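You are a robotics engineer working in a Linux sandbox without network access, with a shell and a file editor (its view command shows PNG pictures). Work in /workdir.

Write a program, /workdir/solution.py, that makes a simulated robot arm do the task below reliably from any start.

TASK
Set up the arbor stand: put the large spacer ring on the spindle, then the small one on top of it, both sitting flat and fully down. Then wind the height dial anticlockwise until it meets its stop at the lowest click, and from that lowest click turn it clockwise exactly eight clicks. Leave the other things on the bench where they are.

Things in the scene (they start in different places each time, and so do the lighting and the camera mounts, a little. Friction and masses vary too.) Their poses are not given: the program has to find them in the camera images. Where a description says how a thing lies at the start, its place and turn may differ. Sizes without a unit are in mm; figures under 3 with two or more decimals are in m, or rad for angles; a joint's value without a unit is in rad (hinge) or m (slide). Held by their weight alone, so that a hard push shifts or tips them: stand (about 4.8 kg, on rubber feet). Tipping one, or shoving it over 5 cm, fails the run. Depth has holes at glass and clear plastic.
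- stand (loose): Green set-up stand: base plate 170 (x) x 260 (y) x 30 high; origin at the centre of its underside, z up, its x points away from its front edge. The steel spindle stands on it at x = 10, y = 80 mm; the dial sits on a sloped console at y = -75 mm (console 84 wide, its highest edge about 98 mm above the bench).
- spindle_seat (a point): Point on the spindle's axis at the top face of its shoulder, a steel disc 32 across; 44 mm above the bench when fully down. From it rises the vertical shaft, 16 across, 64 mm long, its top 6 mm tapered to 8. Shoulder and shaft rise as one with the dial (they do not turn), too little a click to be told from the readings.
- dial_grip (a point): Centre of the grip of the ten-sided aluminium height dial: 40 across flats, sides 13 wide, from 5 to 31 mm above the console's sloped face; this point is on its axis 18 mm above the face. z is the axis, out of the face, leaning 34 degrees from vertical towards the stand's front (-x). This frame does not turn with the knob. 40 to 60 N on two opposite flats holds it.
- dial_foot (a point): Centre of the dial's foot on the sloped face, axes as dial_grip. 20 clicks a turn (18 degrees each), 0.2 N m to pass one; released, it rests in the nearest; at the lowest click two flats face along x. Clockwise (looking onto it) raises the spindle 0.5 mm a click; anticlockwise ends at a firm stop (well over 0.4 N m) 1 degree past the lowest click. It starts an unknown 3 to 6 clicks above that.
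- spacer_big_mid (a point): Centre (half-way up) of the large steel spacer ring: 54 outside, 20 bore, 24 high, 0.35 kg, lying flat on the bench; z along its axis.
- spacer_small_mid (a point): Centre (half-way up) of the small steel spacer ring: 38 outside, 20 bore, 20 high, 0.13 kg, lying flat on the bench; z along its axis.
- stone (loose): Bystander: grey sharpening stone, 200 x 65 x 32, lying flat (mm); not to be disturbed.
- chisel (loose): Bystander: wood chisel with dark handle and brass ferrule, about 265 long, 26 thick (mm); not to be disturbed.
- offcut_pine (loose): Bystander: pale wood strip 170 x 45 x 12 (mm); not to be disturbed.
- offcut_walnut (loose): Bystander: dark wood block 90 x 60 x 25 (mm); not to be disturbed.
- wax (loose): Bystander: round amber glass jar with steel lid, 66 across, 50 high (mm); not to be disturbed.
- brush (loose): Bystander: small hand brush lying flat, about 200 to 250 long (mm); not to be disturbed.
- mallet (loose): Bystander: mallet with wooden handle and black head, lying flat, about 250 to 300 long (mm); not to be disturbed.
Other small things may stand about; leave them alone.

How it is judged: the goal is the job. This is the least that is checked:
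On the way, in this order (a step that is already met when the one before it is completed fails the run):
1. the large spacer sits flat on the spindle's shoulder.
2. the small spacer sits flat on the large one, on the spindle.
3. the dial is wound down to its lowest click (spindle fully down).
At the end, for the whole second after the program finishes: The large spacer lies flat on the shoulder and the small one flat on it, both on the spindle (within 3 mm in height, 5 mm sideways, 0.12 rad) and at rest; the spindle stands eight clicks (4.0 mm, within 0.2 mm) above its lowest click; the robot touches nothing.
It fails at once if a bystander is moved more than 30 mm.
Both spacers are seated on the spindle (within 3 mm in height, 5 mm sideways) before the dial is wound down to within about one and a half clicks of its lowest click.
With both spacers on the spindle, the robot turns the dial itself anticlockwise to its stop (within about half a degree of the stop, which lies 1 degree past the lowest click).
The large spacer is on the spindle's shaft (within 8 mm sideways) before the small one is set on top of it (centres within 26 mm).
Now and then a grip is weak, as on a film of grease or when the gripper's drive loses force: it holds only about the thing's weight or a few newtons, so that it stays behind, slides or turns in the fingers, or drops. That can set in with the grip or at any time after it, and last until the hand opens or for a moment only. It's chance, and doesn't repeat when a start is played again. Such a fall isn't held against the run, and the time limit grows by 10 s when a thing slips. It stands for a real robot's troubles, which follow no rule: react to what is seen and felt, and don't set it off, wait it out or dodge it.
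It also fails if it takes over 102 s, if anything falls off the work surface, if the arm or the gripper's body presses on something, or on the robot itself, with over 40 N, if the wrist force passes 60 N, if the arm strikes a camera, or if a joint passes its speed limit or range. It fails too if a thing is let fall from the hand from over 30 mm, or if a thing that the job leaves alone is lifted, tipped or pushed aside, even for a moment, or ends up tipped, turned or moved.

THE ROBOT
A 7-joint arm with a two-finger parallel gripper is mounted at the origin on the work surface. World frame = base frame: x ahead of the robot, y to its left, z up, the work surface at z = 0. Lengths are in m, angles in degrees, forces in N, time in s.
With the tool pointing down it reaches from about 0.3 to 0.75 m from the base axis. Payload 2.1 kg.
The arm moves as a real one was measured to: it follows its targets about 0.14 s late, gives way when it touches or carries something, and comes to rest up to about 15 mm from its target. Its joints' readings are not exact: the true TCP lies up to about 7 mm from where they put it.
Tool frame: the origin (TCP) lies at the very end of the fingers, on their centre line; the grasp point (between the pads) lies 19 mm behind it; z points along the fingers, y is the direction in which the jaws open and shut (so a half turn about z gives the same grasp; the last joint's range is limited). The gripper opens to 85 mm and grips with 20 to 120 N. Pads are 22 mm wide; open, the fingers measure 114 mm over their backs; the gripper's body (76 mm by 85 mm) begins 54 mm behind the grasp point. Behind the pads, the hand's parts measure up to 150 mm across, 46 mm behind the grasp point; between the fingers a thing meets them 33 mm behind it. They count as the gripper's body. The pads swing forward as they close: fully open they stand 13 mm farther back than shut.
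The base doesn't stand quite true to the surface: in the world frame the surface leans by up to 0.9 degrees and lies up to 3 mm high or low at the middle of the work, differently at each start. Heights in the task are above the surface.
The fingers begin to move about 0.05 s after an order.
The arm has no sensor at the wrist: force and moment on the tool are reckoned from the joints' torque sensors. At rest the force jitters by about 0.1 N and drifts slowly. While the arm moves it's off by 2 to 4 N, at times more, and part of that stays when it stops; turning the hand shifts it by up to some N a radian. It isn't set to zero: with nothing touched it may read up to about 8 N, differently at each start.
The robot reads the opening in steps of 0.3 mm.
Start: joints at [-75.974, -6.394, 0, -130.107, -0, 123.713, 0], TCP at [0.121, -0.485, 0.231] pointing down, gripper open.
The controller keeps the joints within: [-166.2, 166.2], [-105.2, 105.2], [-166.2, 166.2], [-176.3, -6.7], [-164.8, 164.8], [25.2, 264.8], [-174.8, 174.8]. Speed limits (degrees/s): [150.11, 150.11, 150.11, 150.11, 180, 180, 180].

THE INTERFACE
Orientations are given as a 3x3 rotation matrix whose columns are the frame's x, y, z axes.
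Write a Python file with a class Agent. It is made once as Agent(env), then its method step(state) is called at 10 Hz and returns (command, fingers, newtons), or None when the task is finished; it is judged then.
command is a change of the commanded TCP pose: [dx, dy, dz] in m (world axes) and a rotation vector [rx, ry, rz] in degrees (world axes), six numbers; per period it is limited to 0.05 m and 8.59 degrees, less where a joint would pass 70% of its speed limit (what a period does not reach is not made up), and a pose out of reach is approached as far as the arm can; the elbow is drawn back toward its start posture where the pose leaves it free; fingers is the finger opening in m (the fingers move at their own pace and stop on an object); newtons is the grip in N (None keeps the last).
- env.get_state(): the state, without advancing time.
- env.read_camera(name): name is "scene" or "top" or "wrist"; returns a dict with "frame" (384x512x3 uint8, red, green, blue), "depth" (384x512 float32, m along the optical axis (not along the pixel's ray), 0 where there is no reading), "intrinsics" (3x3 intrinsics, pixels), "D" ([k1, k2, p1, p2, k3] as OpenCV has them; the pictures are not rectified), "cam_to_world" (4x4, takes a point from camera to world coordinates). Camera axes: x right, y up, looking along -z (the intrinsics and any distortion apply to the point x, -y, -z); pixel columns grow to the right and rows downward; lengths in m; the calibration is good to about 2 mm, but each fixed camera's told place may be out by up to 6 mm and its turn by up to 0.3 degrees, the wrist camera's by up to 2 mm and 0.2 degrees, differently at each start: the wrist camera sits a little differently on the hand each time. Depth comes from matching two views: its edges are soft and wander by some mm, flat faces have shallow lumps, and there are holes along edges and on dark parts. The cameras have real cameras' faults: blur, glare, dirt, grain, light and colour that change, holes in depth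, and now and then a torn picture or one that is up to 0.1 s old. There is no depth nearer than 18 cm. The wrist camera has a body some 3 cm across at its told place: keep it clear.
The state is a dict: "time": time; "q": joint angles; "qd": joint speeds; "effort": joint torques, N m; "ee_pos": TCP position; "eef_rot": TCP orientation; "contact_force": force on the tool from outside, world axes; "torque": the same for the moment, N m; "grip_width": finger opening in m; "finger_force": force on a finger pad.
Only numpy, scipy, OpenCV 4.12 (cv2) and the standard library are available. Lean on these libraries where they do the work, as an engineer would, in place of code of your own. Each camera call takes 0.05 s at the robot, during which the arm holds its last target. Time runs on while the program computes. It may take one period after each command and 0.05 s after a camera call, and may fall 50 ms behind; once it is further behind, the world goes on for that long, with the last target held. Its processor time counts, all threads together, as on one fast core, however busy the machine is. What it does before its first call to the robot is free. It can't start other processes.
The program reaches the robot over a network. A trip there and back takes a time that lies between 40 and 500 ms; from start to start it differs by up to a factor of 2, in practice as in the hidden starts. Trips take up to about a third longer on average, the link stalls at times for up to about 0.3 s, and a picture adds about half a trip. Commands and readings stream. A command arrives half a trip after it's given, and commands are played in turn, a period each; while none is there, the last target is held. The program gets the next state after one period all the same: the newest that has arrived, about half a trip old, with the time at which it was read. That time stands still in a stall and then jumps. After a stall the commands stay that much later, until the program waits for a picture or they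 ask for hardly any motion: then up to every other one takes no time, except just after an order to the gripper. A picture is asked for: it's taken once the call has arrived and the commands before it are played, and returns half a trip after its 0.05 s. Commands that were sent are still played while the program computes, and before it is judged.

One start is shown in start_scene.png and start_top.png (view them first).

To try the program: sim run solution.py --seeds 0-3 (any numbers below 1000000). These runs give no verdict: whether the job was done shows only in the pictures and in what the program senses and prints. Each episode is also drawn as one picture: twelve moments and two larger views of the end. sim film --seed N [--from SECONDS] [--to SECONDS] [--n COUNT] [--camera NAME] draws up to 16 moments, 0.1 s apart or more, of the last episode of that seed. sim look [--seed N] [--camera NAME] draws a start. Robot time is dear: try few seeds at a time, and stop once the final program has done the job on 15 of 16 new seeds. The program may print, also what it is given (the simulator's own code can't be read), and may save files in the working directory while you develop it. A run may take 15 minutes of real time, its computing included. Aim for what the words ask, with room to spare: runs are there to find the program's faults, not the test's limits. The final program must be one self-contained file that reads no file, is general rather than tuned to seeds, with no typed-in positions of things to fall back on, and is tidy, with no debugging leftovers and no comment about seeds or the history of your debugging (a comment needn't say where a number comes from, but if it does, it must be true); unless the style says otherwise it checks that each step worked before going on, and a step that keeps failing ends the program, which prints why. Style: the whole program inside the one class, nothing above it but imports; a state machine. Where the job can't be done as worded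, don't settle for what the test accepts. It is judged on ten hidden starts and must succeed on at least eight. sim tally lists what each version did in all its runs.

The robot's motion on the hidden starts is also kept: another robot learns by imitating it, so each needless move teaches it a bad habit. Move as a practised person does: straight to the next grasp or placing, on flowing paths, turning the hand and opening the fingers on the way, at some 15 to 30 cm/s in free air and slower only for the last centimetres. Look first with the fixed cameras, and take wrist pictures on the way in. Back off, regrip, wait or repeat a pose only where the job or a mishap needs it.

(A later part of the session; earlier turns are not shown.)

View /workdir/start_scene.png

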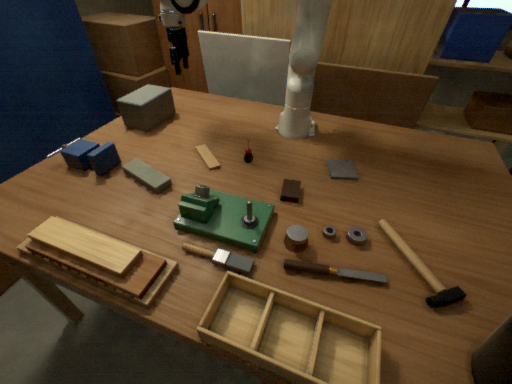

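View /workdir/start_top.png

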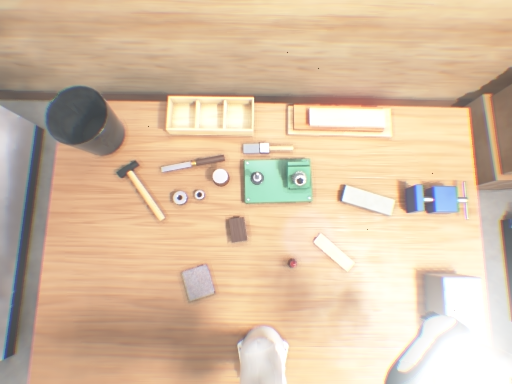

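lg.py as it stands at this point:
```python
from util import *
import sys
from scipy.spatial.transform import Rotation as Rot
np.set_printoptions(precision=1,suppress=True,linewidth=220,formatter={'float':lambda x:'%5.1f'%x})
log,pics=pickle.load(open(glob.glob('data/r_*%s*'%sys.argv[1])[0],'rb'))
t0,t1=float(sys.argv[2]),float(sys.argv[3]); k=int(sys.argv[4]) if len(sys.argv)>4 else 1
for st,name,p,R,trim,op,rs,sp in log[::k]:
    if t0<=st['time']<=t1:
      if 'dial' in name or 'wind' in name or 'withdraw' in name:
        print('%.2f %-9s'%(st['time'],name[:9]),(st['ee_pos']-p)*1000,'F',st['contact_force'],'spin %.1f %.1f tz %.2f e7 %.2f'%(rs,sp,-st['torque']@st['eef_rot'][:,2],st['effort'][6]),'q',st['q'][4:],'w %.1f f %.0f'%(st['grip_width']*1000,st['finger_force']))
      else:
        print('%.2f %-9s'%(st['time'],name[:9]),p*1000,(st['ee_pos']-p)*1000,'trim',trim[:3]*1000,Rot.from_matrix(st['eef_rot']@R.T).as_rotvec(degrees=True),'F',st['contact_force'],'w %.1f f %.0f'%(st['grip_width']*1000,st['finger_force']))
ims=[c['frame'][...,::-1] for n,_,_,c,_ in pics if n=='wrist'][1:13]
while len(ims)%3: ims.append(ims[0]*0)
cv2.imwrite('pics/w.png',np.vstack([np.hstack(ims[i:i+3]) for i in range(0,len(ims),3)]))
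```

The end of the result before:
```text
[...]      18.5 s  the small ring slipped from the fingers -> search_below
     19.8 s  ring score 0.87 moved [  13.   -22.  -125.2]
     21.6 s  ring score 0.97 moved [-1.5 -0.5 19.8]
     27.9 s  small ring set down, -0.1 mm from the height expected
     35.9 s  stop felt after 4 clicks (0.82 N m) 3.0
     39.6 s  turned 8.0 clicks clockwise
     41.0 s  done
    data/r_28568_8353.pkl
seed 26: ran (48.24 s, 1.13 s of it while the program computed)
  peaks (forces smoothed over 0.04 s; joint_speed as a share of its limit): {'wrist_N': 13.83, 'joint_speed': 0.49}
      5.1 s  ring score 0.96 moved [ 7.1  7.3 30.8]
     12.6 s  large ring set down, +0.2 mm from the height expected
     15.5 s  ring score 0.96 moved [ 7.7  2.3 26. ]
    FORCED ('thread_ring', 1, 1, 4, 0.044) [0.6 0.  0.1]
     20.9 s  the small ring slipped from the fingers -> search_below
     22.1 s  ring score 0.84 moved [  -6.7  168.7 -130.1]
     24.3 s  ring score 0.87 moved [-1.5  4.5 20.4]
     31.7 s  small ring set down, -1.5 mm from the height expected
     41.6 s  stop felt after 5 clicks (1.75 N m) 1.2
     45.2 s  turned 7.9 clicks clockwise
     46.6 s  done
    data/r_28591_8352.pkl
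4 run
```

```bash
cd /workdir; python3 lg.py 8355 14.5 24 | cut -c1-200; python3 lg.py 8352 35 42.5 2
```

```bash
cd /workdir; python3 lg.py 8355 0 0
```

View /workdir/pics/w.png

```text
14.58 grip_ring [535.2  20.6  83.4] [ -0.0   2.1   0.4] trim [  0.6  -1.6   1.8] [  0.6   0.6  -1.2] F [  2.1  -4.1   1.5] w 73.9 f 0
14.91 grip_ring [535.2  20.9  75.4] [  0.4   1.9   8.5] trim [  0.4  -1.8   1.9] [  0.6   0.5  -1.1] F [  2.3  -3.1   2.3] w 73.9 f 0
15.01 grip_ring [535.1  21.2  62.0] [  0.6   1.5  21.9] trim [  0.2  -2.0   0.8] [  0.6   0.6  -1.0] F [  1.8  -2.4   2.3] w 73.9 f 0
15.12 grip_ring [535.1  21.5  44.2] [  1.8   0.6  39.9] trim [ -0.5  -1.8   0.8] [  0.1   0.9  -0.6] F [  3.3  -2.4   2.9] w 73.9 f 0
15.21 grip_ring [535.1  21.6  30.0] [  2.1   0.1  52.4] trim [ -0.9  -1.8   0.8] [ -0.3   1.0  -0.4] F [  2.5  -2.5   3.1] w 73.9 f 0
15.31 grip_ring [535.1  21.7  21.1] [  2.0   0.1  54.1] trim [ -1.1  -1.7   0.8] [ -0.3   0.7  -0.4] F [  1.1  -3.0   4.1] w 73.9 f 0
15.41 grip_ring [535.1  21.7  16.7] [  1.3   0.2  44.8] trim [ -0.9  -1.7   0.6] [ -0.2   0.2  -0.3] F [  2.2  -2.8   4.3] w 73.9 f 0
15.52 grip_ring [535.1  21.7  13.0] [ -0.7   0.3  30.0] trim [  0.2  -1.6   0.7] [ -0.2   0.1  -0.2] F [  2.0  -3.1   4.0] w 73.9 f 0
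15.60 grip_ring [535.1  21.7   9.2] [ -2.5   0.1  20.6] trim [  1.4  -1.6   0.8] [ -0.1   0.3  -0.2] F [  1.9  -2.5   2.6] w 73.9 f 0
15.71 grip_ring [532.3  21.6  22.9] [  0.0   0.0   0.0] trim [  1.4  -1.6   0.8] [ -0.1   0.3  -0.2] F [ -7.5  -1.5  17.1] w 73.9 f 8
15.81 grip_ring [532.3  21.6  22.9] [ -0.2   0.0   0.7] trim [  1.4  -1.6   0.8] [ -0.1   0.4  -0.2] F [ -4.6  -3.0  11.1] w 73.9 f 5
15.91 grip_ring [532.3  21.6  22.9] [  0.4  -0.5   1.0] trim [  1.4  -1.6   0.8] [ -0.1   0.2  -0.2] F [ -2.5  -9.4  16.2] w 70.6 f 8
16.01 grip_ring [532.3  21.6  22.9] [  4.2  -6.3   5.1] trim [  1.4  -1.6   0.8] [ -0.3  -0.4  -0.5] F [  2.3  -6.4   7.0] w 56.4 f 2
16.11 grip_ring [532.3  21.6  22.9] [  6.4  -9.1   6.6] trim [  1.4  -1.6   0.8] [ -0.4  -0.8  -0.4] F [  0.1  -3.6   1.7] w 41.0 f 0
16.21 grip_ring [532.3  21.6  22.9] [  5.1  -7.1   4.8] trim [  1.4  -1.6   0.8] [ -0.3  -0.6  -0.2] F [  1.7  -4.6   1.3] w 25.9 f 0
16.31 grip_ring [532.3  21.6  22.9] [  4.6  -3.7   4.5] trim [  1.4  -1.6   0.8] [ -0.3  -0.5   0.1] F [  0.6  -2.9   4.6] w 10.8 f 2
16.41 grip_ring [532.3  21.6  22.9] [  4.3  -1.8   4.2] trim [  1.4  -1.6   0.8] [ -0.3  -0.5   0.3] F [ -0.3  -4.7   4.9] w 0.0 f 3
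16.51 grip_ring [532.3  21.6  22.9] [  4.3  -1.7   4.2] trim [  1.4  -1.6   0.8] [ -0.3  -0.5   0.3] F [  0.5  -3.9   4.2] w 0.0 f 2
16.61 grip_ring [532.3  21.6  22.9] [  4.2  -1.7   4.2] trim [  1.4  -1.6   0.8] [ -0.3  -0.5   0.3] F [  0.5  -4.2   4.2] w 0.0 f 2
16.71 reach_rin [532.4  21.6  25.5] [  4.1  -1.8   1.6] trim [  1.4  -1.6   0.8] [ -0.3  -0.5   0.3] F [  0.4  -4.3   4.3] w 0.0 f 2
16.81 reach_rin [532.8  21.6  33.3] [  3.8  -1.7  -6.2] trim [  1.4  -1.6   0.8] [ -0.3  -0.5   0.3] F [  0.4  -4.1   4.3] w 0.0 f 2
16.90 reach_rin [533.4  21.6  46.4] [  3.2  -1.8 -19.3] trim [  1.4  -1.6   0.8] [ -0.2  -0.6   0.3] F [  2.5  -5.5   5.0] w 1.3 f 2
17.02 reach_rin [534.1  21.7  63.3] [  3.1  -2.8 -35.9] trim [  1.1  -1.2   0.6] [  0.0  -1.2   0.2] F [  2.1  -3.8   3.1] w 18.1 f 0
17.11 reach_rin [534.7  21.7  76.4] [  2.2  -2.9 -48.9] trim [  0.9  -1.0   0.5] [  0.2  -1.5   0.2] F [  2.1  -3.0   1.3] w 31.9 f 0
17.21 reach_rin [535.1  21.7  84.2] [  0.9  -3.0 -54.3] trim [  0.7  -0.8   0.4] [  0.2  -1.2   0.2] F [  2.1  -3.6  -1.2] w 47.0 f 0
17.31 reach_rin [535.2  21.7  86.8] [  0.7  -2.9 -47.8] trim [  0.6  -0.6   0.3] [  0.2  -0.7   0.2] F [  0.0  -3.0  -0.6] w 61.8 f 0
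17.41 reach_rin [535.2  21.7  86.8] [  2.4  -2.5 -33.0] trim [  0.6  -0.6   0.3] [  0.1  -0.3   0.2] F [  2.3  -3.8   0.1] w 73.6 f 0
17.51 reach_rin [535.2  21.7  86.8] [  4.2  -1.9 -17.9] trim [  0.6  -0.6   0.3] [  0.1  -0.3   0.3] F [  1.1  -2.5   0.9] w 73.9 f 0
17.61 reach_rin [535.2  21.7  86.8] [  4.7  -1.5  -7.6] trim [  0.6  -0.6   0.3] [  0.1  -0.4   0.4] F [  1.5  -2.5   0.1] w 73.9 f 0
17.71 grip_ring [535.2  21.9  84.1] [  4.7  -1.5  -0.8] trim [ -2.4   0.2   0.4] [  0.1  -0.4   0.4] F [  1.8  -3.1   0.9] w 73.9 f 0
18.04 grip_ring [535.4  22.4  76.1] [  4.0  -2.1   7.4] trim [ -2.7   0.3   0.4] [  0.1  -0.4   0.4] F [  2.2  -2.8   0.5] w 73.9 f 0
18.14 grip_ring [535.6  23.1  62.6] [  3.8  -2.7  20.8] trim [ -3.0   0.6   0.8] [  0.0  -0.2   0.4] F [  2.3  -3.0   0.7] w 73.9 f 0
18.24 grip_ring [535.7  23.6  44.7] [  2.9  -2.9  38.4] trim [ -3.0   0.6   0.4] [ -0.3   0.5   0.4] F [  2.6  -2.6   0.9] w 73.9 f 0
18.34 grip_ring [535.8  23.8  30.3] [  0.6  -2.6  50.8] trim [ -2.0   0.5   0.4] [ -0.5   1.1   0.5] F [  2.6  -3.7   1.6] w 73.9 f 0
18.44 grip_ring [535.8  23.9  21.2] [ -1.1  -2.0  53.9] trim [ -1.0   0.4   0.5] [ -0.5   1.2   0.6] F [  2.1  -2.9   4.2] w 73.9 f 0
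18.53 grip_ring [535.8  23.9  16.8] [ -1.2  -1.5  47.5] trim [ -0.8   0.5   0.4] [ -0.5   0.8   0.6] F [  1.4  -1.8   3.0] w 73.9 f 0
18.64 grip_ring [535.8  23.9  13.0] [ -1.8  -1.3  33.5] trim [ -0.2   0.7   0.4] [ -0.4   0.4   0.6] F [  2.5  -3.4   3.1] w 73.9 f 0
18.74 grip_ring [535.8  23.9   9.2] [ -2.8  -1.1  21.2] trim [  0.6   0.9   0.5] [ -0.4   0.3   0.6] F [  1.9  -3.1   1.9] w 73.9 f 0
18.84 grip_ring [533.1  22.8  21.4] [  0.0   0.0   0.0] trim [  0.6   0.9   0.5] [ -0.3   0.2   0.5] F [ -6.3  -2.5  22.4] w 73.9 f 11
18.94 grip_ring [533.1  22.8  21.4] [  0.3   0.1   1.1] trim [  0.6   0.9   0.5] [ -0.3   0.2   0.3] F [ -4.6  -2.1  14.7] w 73.9 f 6
19.04 grip_ring [533.1  22.8  21.4] [  0.6  -0.1   1.3] trim [  0.6   0.9   0.5] [ -0.3   0.1   0.2] F [ -1.8  -6.9  14.8] w 71.6 f 7
19.14 grip_ring [533.1  22.8  21.4] [  4.3  -5.3   4.3] trim [  0.6   0.9   0.5] [ -0.5  -0.5  -0.3] F [  2.2  -7.3  10.9] w 57.5 f 5
19.24 grip_ring [533.1  22.8  21.4] [  6.9  -8.9   6.5] trim [  0.6   0.9   0.5] [ -0.6  -0.8  -0.6] F [  0.8  -3.9   1.2] w 42.3 f 0
19.34 grip_ring [533.1  22.8  21.4] [  5.4  -6.0   5.6] trim [  0.6   0.9   0.5] [ -0.5  -0.6  -0.4] F [  0.6  -3.8   9.1] w 27.2 f 3
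19.44 grip_ring [533.1  22.8  21.4] [  5.3  -2.0   6.1] trim [  0.6   0.9   0.5] [ -0.4  -0.6  -0.1] F [ -0.7  -1.9   7.7] w 12.1 f 3
19.54 grip_ring [533.1  22.8  21.4] [  4.9  -0.1   5.8] trim [  0.6   0.9   0.5] [ -0.3  -0.5   0.1] F [  0.1  -2.5   7.9] w 0.3 f 3
19.64 grip_ring [533.1  22.8  21.4] [  4.9   0.1   5.8] trim [  0.6   0.9   0.5] [ -0.3  -0.5   0.1] F [  0.8  -3.4   6.7] w 0.0 f 2
19.74 grip_ring [533.1  22.8  21.4] [  4.9   0.1   5.8] trim [  0.6   0.9   0.5] [ -0.3  -0.5   0.1] F [  0.9  -3.7   7.0] w 0.0 f 3
19.84 reach_rin [533.2  22.8  24.0] [  4.7   0.0   3.1] trim [  0.6   0.9   0.5] [ -0.3  -0.5   0.1] F [  0.8  -3.8   6.7] w 0.0 f 2
19.94 reach_rin [533.6  23.0  32.0] [  4.4  -0.1  -4.9] trim [  0.6   0.9   0.5] [ -0.3  -0.5   0.1] F [  0.6  -3.6   6.8] w 0.0 f 2
20.04 reach_rin [534.1  23.2  45.4] [  3.9  -0.5 -18.2] trim [  0.6   0.9   0.5] [ -0.3  -0.7   0.1] F [  3.3  -5.8   6.7] w 2.4 f 3
20.14 reach_rin [534.9  23.5  62.8] [  3.8  -2.1 -35.3] trim [  0.5   0.7   0.4] [ -0.0  -1.3  -0.1] F [  2.7  -3.8   3.7] w 17.1 f 1
20.24 reach_rin [535.5  23.8  76.1] [  2.5  -2.6 -48.8] trim [  0.4   0.6   0.4] [  0.1  -1.5  -0.1] F [  1.5  -4.0   2.2] w 31.9 f 0
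20.33 reach_rin [535.8  23.9  84.1] [  0.8  -2.8 -55.3] trim [  0.3   0.5   0.3] [  0.2  -1.2  -0.1] F [  2.0  -3.9   0.0] w 45.7 f 0
20.44 reach_rin [535.9  24.0  86.8] [  0.2  -2.9 -48.8] trim [  0.3   0.4   0.2] [  0.1  -0.6  -0.1] F [  1.5  -1.8  -2.0] w 61.8 f 0
20.54 reach_rin [535.9  24.0  86.8] [  1.9  -2.6 -33.9] trim [  0.3   0.4   0.2] [  0.1  -0.2  -0.1] F [  1.9  -3.2  -0.7] w 73.6 f 0
20.64 reach_rin [535.9  24.0  86.8] [  3.8  -2.0 -18.5] trim [  0.3   0.4   0.2] [  0.1  -0.2  -0.0] F [  2.2  -3.2   0.7] w 73.9 f 0
20.74 reach_rin [535.9  24.0  86.8] [  4.5  -1.6  -7.8] trim [  0.3   0.4   0.2] [  0.1  -0.3   0.0] F [  1.0  -2.8   0.9] w 73.9 f 0
20.84 grip_ring [536.2  24.1  84.1] [  4.4  -1.6  -0.7] trim [ -2.6   1.2   0.3] [  0.1  -0.4   0.1] F [  1.9  -4.4   1.0] w 73.9 f 0
21.12 grip_ring [536.7  24.6  76.1] [  3.3  -2.0   7.4] trim [ -2.8   1.3   0.3] [  0.0  -0.3   0.1] F [  2.2  -4.1   0.1] w 73.9 f 0
21.12 grip_ring [537.4  25.1  62.7] [  2.7  -2.5  20.8] trim [ -2.8   1.3   0.3] [ -0.0  -0.2   0.1] F [  2.2  -4.1   0.1] w 73.9 f 0
21.38 grip_ring [537.9  25.6  44.8] [  2.1  -3.0  38.7] trim [ -3.0   1.6   0.1] [ -0.3   0.4   0.1] F [  2.1  -4.1   0.0] w 73.9 f 0
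21.48 grip_ring [538.2  25.8  30.3] [  1.8  -3.2  53.1] trim [ -3.4   1.8   0.1] [ -0.5   0.8   0.1] F [  2.2  -4.2   0.1] w 73.9 f 0
21.57 grip_ring [538.3  25.8  21.3] [  1.1  -3.1  61.9] trim [ -3.5   1.9   0.1] [ -0.5   0.9   0.1] F [  2.4  -3.9   0.3] w 73.9 f 0
21.68 grip_ring [538.3  25.9  16.9] [ -1.0  -2.6  64.3] trim [ -2.5   1.8   0.2] [ -0.6   1.2   0.2] F [  2.7  -3.2   2.2] w 73.9 f 0
21.77 grip_ring [538.3  25.9  13.1] [ -2.3  -2.0  62.8] trim [ -1.6   1.7   0.2] [ -0.6   1.2   0.2] F [  2.0  -3.1   3.6] w 73.9 f 0
21.88 grip_ring [538.3  25.9   9.3] [ -2.1  -1.7  54.9] trim [ -1.3   1.9   0.2] [ -0.5   0.8   0.2] F [  2.5  -3.0   3.9] w 73.9 f 0
21.98 grip_ring [538.3  25.9   6.9] [ -2.7  -1.5  40.7] trim [ -0.5   2.2   0.3] [ -0.5   0.5   0.2] F [  2.6  -2.5   3.7] w 73.9 f 0
22.07 grip_ring [538.3  25.9   6.9] [ -4.1  -1.4  24.2] trim [  0.8   2.4   0.4] [ -0.4   0.5   0.2] F [  2.6  -3.1   3.6] w 73.9 f 0
22.18 grip_ring [538.3  25.9   6.9] [ -4.3  -1.1  12.8] trim [  1.5   2.4   0.3] [ -0.4   0.4   0.3] F [  4.9   1.8   4.5] w 73.9 f 2
22.27 grip_ring [538.3  25.9   6.9] [ -3.1   0.3   9.3] trim [  1.2   1.6   0.3] [ -0.4   0.1   0.4] F [ -0.3  -3.8  10.7] w 73.9 f 5
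22.38 grip_ring [538.3  25.9   6.9] [ -3.0   0.1   9.4] trim [  1.5   1.7   0.3] [ -0.4   0.1   0.4] F [ -1.8  -2.6  11.1] w 73.9 f 5
22.48 grip_ring [538.3  25.9   6.9] [ -3.0   0.2   9.4] trim [  1.8   1.7  -1.7] [ -0.4   0.1   0.4] F [ -1.8  -2.4  11.4] w 73.9 f 5
22.57 grip_ring [538.3  25.9   6.9] [ -2.9   0.2   9.4] trim [  2.1   1.6  -4.4] [ -0.3   0.1   0.3] F [ -2.1  -2.8  10.9] w 73.9 f 5
22.68 grip_ring [538.3  25.9   6.9] [ -2.9   0.3   9.5] trim [  2.4   1.5  -6.6] [ -0.3   0.1   0.2] F [ -2.1  -2.9  10.7] w 73.9 f 5
22.78 grip_ring [538.3  25.9   6.9] [ -2.9   0.4   9.5] trim [  2.7   1.5  -7.7] [ -0.2   0.1   0.1] F [ -1.7  -3.0  10.9] w 73.9 f 5
22.87 grip_ring [538.3  25.9   6.9] [ -2.8   0.4   9.5] trim [  3.0   1.4  -8.7] [ -0.2   0.1   0.1] F [ -1.9  -2.7  10.5] w 73.9 f 5
22.98 grip_ring [538.3  25.9   6.9] [ -2.7   0.4   9.5] trim [  3.3   1.4  -9.8] [ -0.2   0.1   0.0] F [ -1.8  -2.7  10.6] w 73.9 f 5
23.07 grip_ring [538.3  25.9   6.9] [ -2.7   0.4   9.5] trim [  3.5   1.3 -10.8] [ -0.2   0.0  -0.0] F [ -2.1  -2.7  11.0] w 73.9 f 5
23.18 grip_ring [538.3  25.9   6.9] [ -2.6   0.4   9.4] trim [  3.8   1.3 -11.8] [ -0.2   0.0  -0.0] F [ -2.5  -2.5  12.5] w 73.9 f 5
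23.27 grip_ring [538.3  25.9   6.9] [ -2.6   0.4   9.4] trim [  4.0   1.2 -12.8] [ -0.2   0.0  -0.0] F [ -2.6  -2.6  13.3] w 73.9 f 6
23.38 grip_ring [538.3  25.9   6.9] [ -2.5   0.4   9.3] trim [  4.3   1.2 -13.8] [ -0.2  -0.0  -0.1] F [ -3.3  -2.4  13.8] w 73.9 f 6
23.48 grip_ring [538.3  25.9   6.9] [ -2.4   0.4   9.2] trim [  4.5   1.1 -14.8] [ -0.2  -0.0  -0.1] F [ -3.6  -2.5  14.7] w 73.9 f 6
23.57 grip_ring [538.3  25.9   6.9] [ -2.4   0.4   9.1] trim [  4.8   1.1 -15.8] [ -0.1  -0.0  -0.1] F [ -4.4  -2.4  15.7] w 73.9 f 7
23.68 grip_ring [538.3  25.9   6.9] [ -2.4   0.4   9.1] trim [  5.0   1.0 -16.7] [ -0.1  -0.0  -0.1] F [ -4.2  -2.3  16.4] w 73.9 f 7
23.77 grip_ring [538.3  25.9   6.9] [ -2.3   0.4   9.0] trim [  5.2   1.0 -17.7] [ -0.1  -0.0  -0.1] F [ -4.5  -2.2  17.0] w 73.9 f 7
23.88 grip_ring [538.3  25.9   6.9] [ -2.3   0.4   8.9] trim [  5.5   1.0 -18.6] [ -0.1  -0.0  -0.1] F [ -4.8  -2.2  17.6] w 73.9 f 7
23.98 grip_ring [538.3  25.9   6.9] [ -2.3   0.4   8.9] trim [  5.7   0.9 -19.6] [ -0.1  -0.1  -0.1] F [ -5.1  -2.3  18.2] w 73.9 f 8
35.05 reach_dia [ 21.7  23.7  -8.8] F [  3.0   1.2  -1.5] spin 0.0 -31.2 tz -0.24 e7 -0.78 q [ 52.3 177.5 -22.7] w 75.9 f 0
35.25 reach_dia [  9.4   5.9 -10.0] F [  1.3   0.7  -1.5] spin 0.0 -35.3 tz -0.27 e7 -0.55 q [ 63.5 179.1 -30.4] w 75.9 f 0
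35.45 grip_dial [  5.3  -1.3  -6.4] F [  2.5  -0.4  -1.7] spin -72.0 -36.4 tz -0.13 e7 -0.51 q [ 64.8 179.1 -31.5] w 75.9 f 0
36.01 grip_dial [ -2.5   9.8   9.8] F [  2.7  -2.0  -2.1] spin -72.0 -36.4 tz 0.27 e7 -0.16 q [ 65.0 179.1 -31.6] w 75.9 f 0
36.23 grip_dial [-13.1  13.5  21.0] F [  4.1  -0.3  -1.0] spin -72.0 -36.5 tz -0.11 e7 -0.50 q [ 68.8 179.2 -35.2] w 75.9 f 0
36.43 grip_dial [-23.3  11.2  25.2] F [  2.7  -0.1  -0.9] spin -72.0 -39.6 tz -0.13 e7 -0.36 q [ 76.2 179.2 -39.8] w 75.9 f 0
36.62 grip_dial [-24.1   8.1  28.0] F [  0.3  -0.6  -0.1] spin -72.0 -47.2 tz 0.01 e7 0.43 q [ 81.0 179.2 -37.7] w 75.9 f 0
36.83 grip_dial [-20.7   7.0  28.4] F [  2.6  -0.9   0.4] spin -72.0 -57.2 tz -0.12 e7 0.11 q [ 83.7 179.8 -30.6] w 75.9 f 0
37.03 grip_dial [-14.4   5.3  18.7] F [  2.2  -0.9  -0.9] spin -72.0 -66.9 tz -0.07 e7 -0.31 q [ 90.1 180.6 -27.7] w 75.9 f 0
37.23 grip_dial [ -7.7   3.3   7.4] F [  1.7   0.2  -0.7] spin -72.0 -70.5 tz -0.20 e7 -0.60 q [ 93.8 180.9 -28.1] w 75.9 f 0
37.42 grip_dial [ -4.6  -1.0   3.2] F [  1.7  -1.7  -1.4] spin -72.0 -71.7 tz 0.07 e7 -0.27 q [ 94.9 180.9 -28.2] w 75.9 f 0
37.62 grip_dial [ -2.7  -2.9   2.9] F [  1.5  -0.5  -0.2] spin -72.0 -72.3 tz -0.15 e7 -0.54 q [ 96.0 180.9 -28.5] w 75.9 f 0
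37.83 grip_dial [ -1.5  -0.7   2.8] F [  2.0  -1.9  -1.0] spin -72.0 -72.1 tz 0.06 e7 -0.28 q [ 96.5 180.6 -28.6] w 75.9 f 0
38.02 grip_dial [ -0.6   0.8   2.6] F [  2.1  -1.3  -1.8] spin -72.0 -71.7 tz 0.02 e7 -0.28 q [ 96.5 180.1 -28.6] w 75.9 f 0
38.23 grip_dial [ -0.5  -0.1   2.2] F [  2.4  -1.9  -1.3] spin -72.0 -71.6 tz 0.02 e7 -0.22 q [ 96.6 179.6 -28.6] w 48.4 f 0
38.43 wind_down [ -1.7  -0.7   2.2] F [ -0.8   0.7   1.1] spin -71.3 -71.6 tz -0.22 e7 -0.46 q [ 96.8 179.5 -28.6] w 39.0 f 60
38.63 wind_down [ -1.6  -0.7   2.2] F [ -2.3   0.5   1.2] spin -65.8 -71.5 tz -0.10 e7 -0.36 q [ 97.0 179.4 -28.6] w 39.0 f 60
38.83 wind_down [ -1.6  -0.7   2.2] F [ -2.2   1.5   1.5] spin -56.4 -70.3 tz -0.23 e7 -0.73 q [ 97.0 179.1 -29.6] w 39.0 f 60
39.03 wind_down [ -1.5  -0.7   2.3] F [ -2.9   1.6   0.6] spin -46.8 -64.5 tz -0.19 e7 -0.59 q [ 97.0 178.8 -35.1] w 39.0 f 60
39.23 wind_down [ -1.4  -0.6   2.3] F [ -2.6   1.5   0.9] spin -37.2 -56.1 tz -0.24 e7 -0.64 q [ 97.3 178.3 -43.5] w 39.0 f 60
39.43 wind_down [ -1.3  -0.4   2.4] F [ -1.8   0.8   0.3] spin -27.6 -46.4 tz -0.10 e7 -0.44 q [ 97.3 177.9 -53.0] w 39.0 f 60
39.62 wind_down [ -1.2  -0.3   2.4] F [ -1.2   0.1   0.5] spin -18.2 -37.5 tz 0.01 e7 -0.39 q [ 97.4 177.4 -61.8] w 39.0 f 60
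39.83 wind_down [ -1.1  -0.1   2.5] F [ -1.7   1.7   0.1] spin -12.7 -27.2 tz -0.22 e7 -0.56 q [ 97.4 177.1 -71.7] w 39.0 f 60
40.03 wind_down [ -1.0  -0.0   2.5] F [ -2.0   1.2  -0.4] spin -12.0 -18.6 tz 0.02 e7 -0.24 q [ 97.5 176.8 -80.3] w 39.0 f 60
40.23 wind_down [ -1.0   0.1   2.5] F [ -2.5   0.2  -0.5] spin -11.3 -13.4 tz 0.29 e7 -0.02 q [ 97.5 176.8 -85.3] w 39.0 f 61
40.43 wind_down [ -1.0   0.1   2.5] F [ -1.9   0.7  -0.1] spin -5.8 -12.0 tz 0.17 e7 -0.21 q [ 97.5 176.7 -86.7] w 39.0 f 61
40.63 wind_down [ -1.0   0.2   2.5] F [ -2.3   1.0   0.8] spin 3.6 -10.4 tz 0.12 e7 -0.36 q [ 97.5 176.7 -88.3] w 39.0 f 60
40.83 wind_down [ -0.9   0.3   2.5] F [ -1.1   0.7   1.1] spin 13.2 -4.9 tz 0.10 e7 -0.28 q [ 97.5 176.5 -93.7] w 39.0 f 60
41.03 wind_down [ -0.9   0.4   2.5] F [ -3.1   0.2   1.0] spin 21.2 4.1 tz 0.33 e7 -0.09 q [ 97.5 176.3 -102.6] w 39.0 f 61
41.23 wind_down [ -1.0   0.6   2.5] F [  0.8   0.1   1.1] spin 24.0 12.4 tz -0.87 e7 -1.17 q [ 97.7 176.0 -111.0] w 39.0 f 60
41.43 wind_down [ -0.7   0.8   2.6] F [ -1.9   1.9  -0.4] spin 24.0 17.1 tz -1.80 e7 -2.05 q [ 98.3 175.7 -116.2] w 38.6 f 60
41.63 wind_up   [ -0.7   0.8   2.6] F [ -0.6   0.8   1.5] spin 22.9 19.2 tz -1.59 e7 -1.98 q [ 98.3 175.7 -118.4] w 38.3 f 60
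41.83 wind_up   [ -0.7   0.8   2.6] F [ -0.8   0.6   1.4] spin 17.4 19.3 tz -1.59 e7 -1.88 q [ 98.3 175.7 -118.4] w 38.3 f 60
42.03 wind_up   [ -0.8   0.9   2.6] F [  1.4  -0.8   0.6] spin 7.6 18.8 tz -1.35 e7 -0.93 q [ 98.6 175.7 -118.2] w 38.3 f 60
42.23 wind_up   [ -0.8   0.9   2.6] F [ -0.2  -2.4   0.6] spin -2.3 15.8 tz 0.33 e7 0.65 q [ 98.6 175.7 -115.2] w 38.3 f 61
42.43 wind_up   [ -0.8   0.7   2.6] F [  2.3  -2.6  -1.8] spin -12.2 8.5 tz 0.44 e7 0.83 q [ 98.6 175.7 -108.0] w 38.3 f 61
```

```text
0.00 reach_rin [122.9 -482.7 231.3] [ -1.8  -2.3   0.2] trim [  0.0   0.0   0.0] [ -0.0   0.0   0.0] F [  0.5  -0.9   1.7] w 85.3 f 0
```

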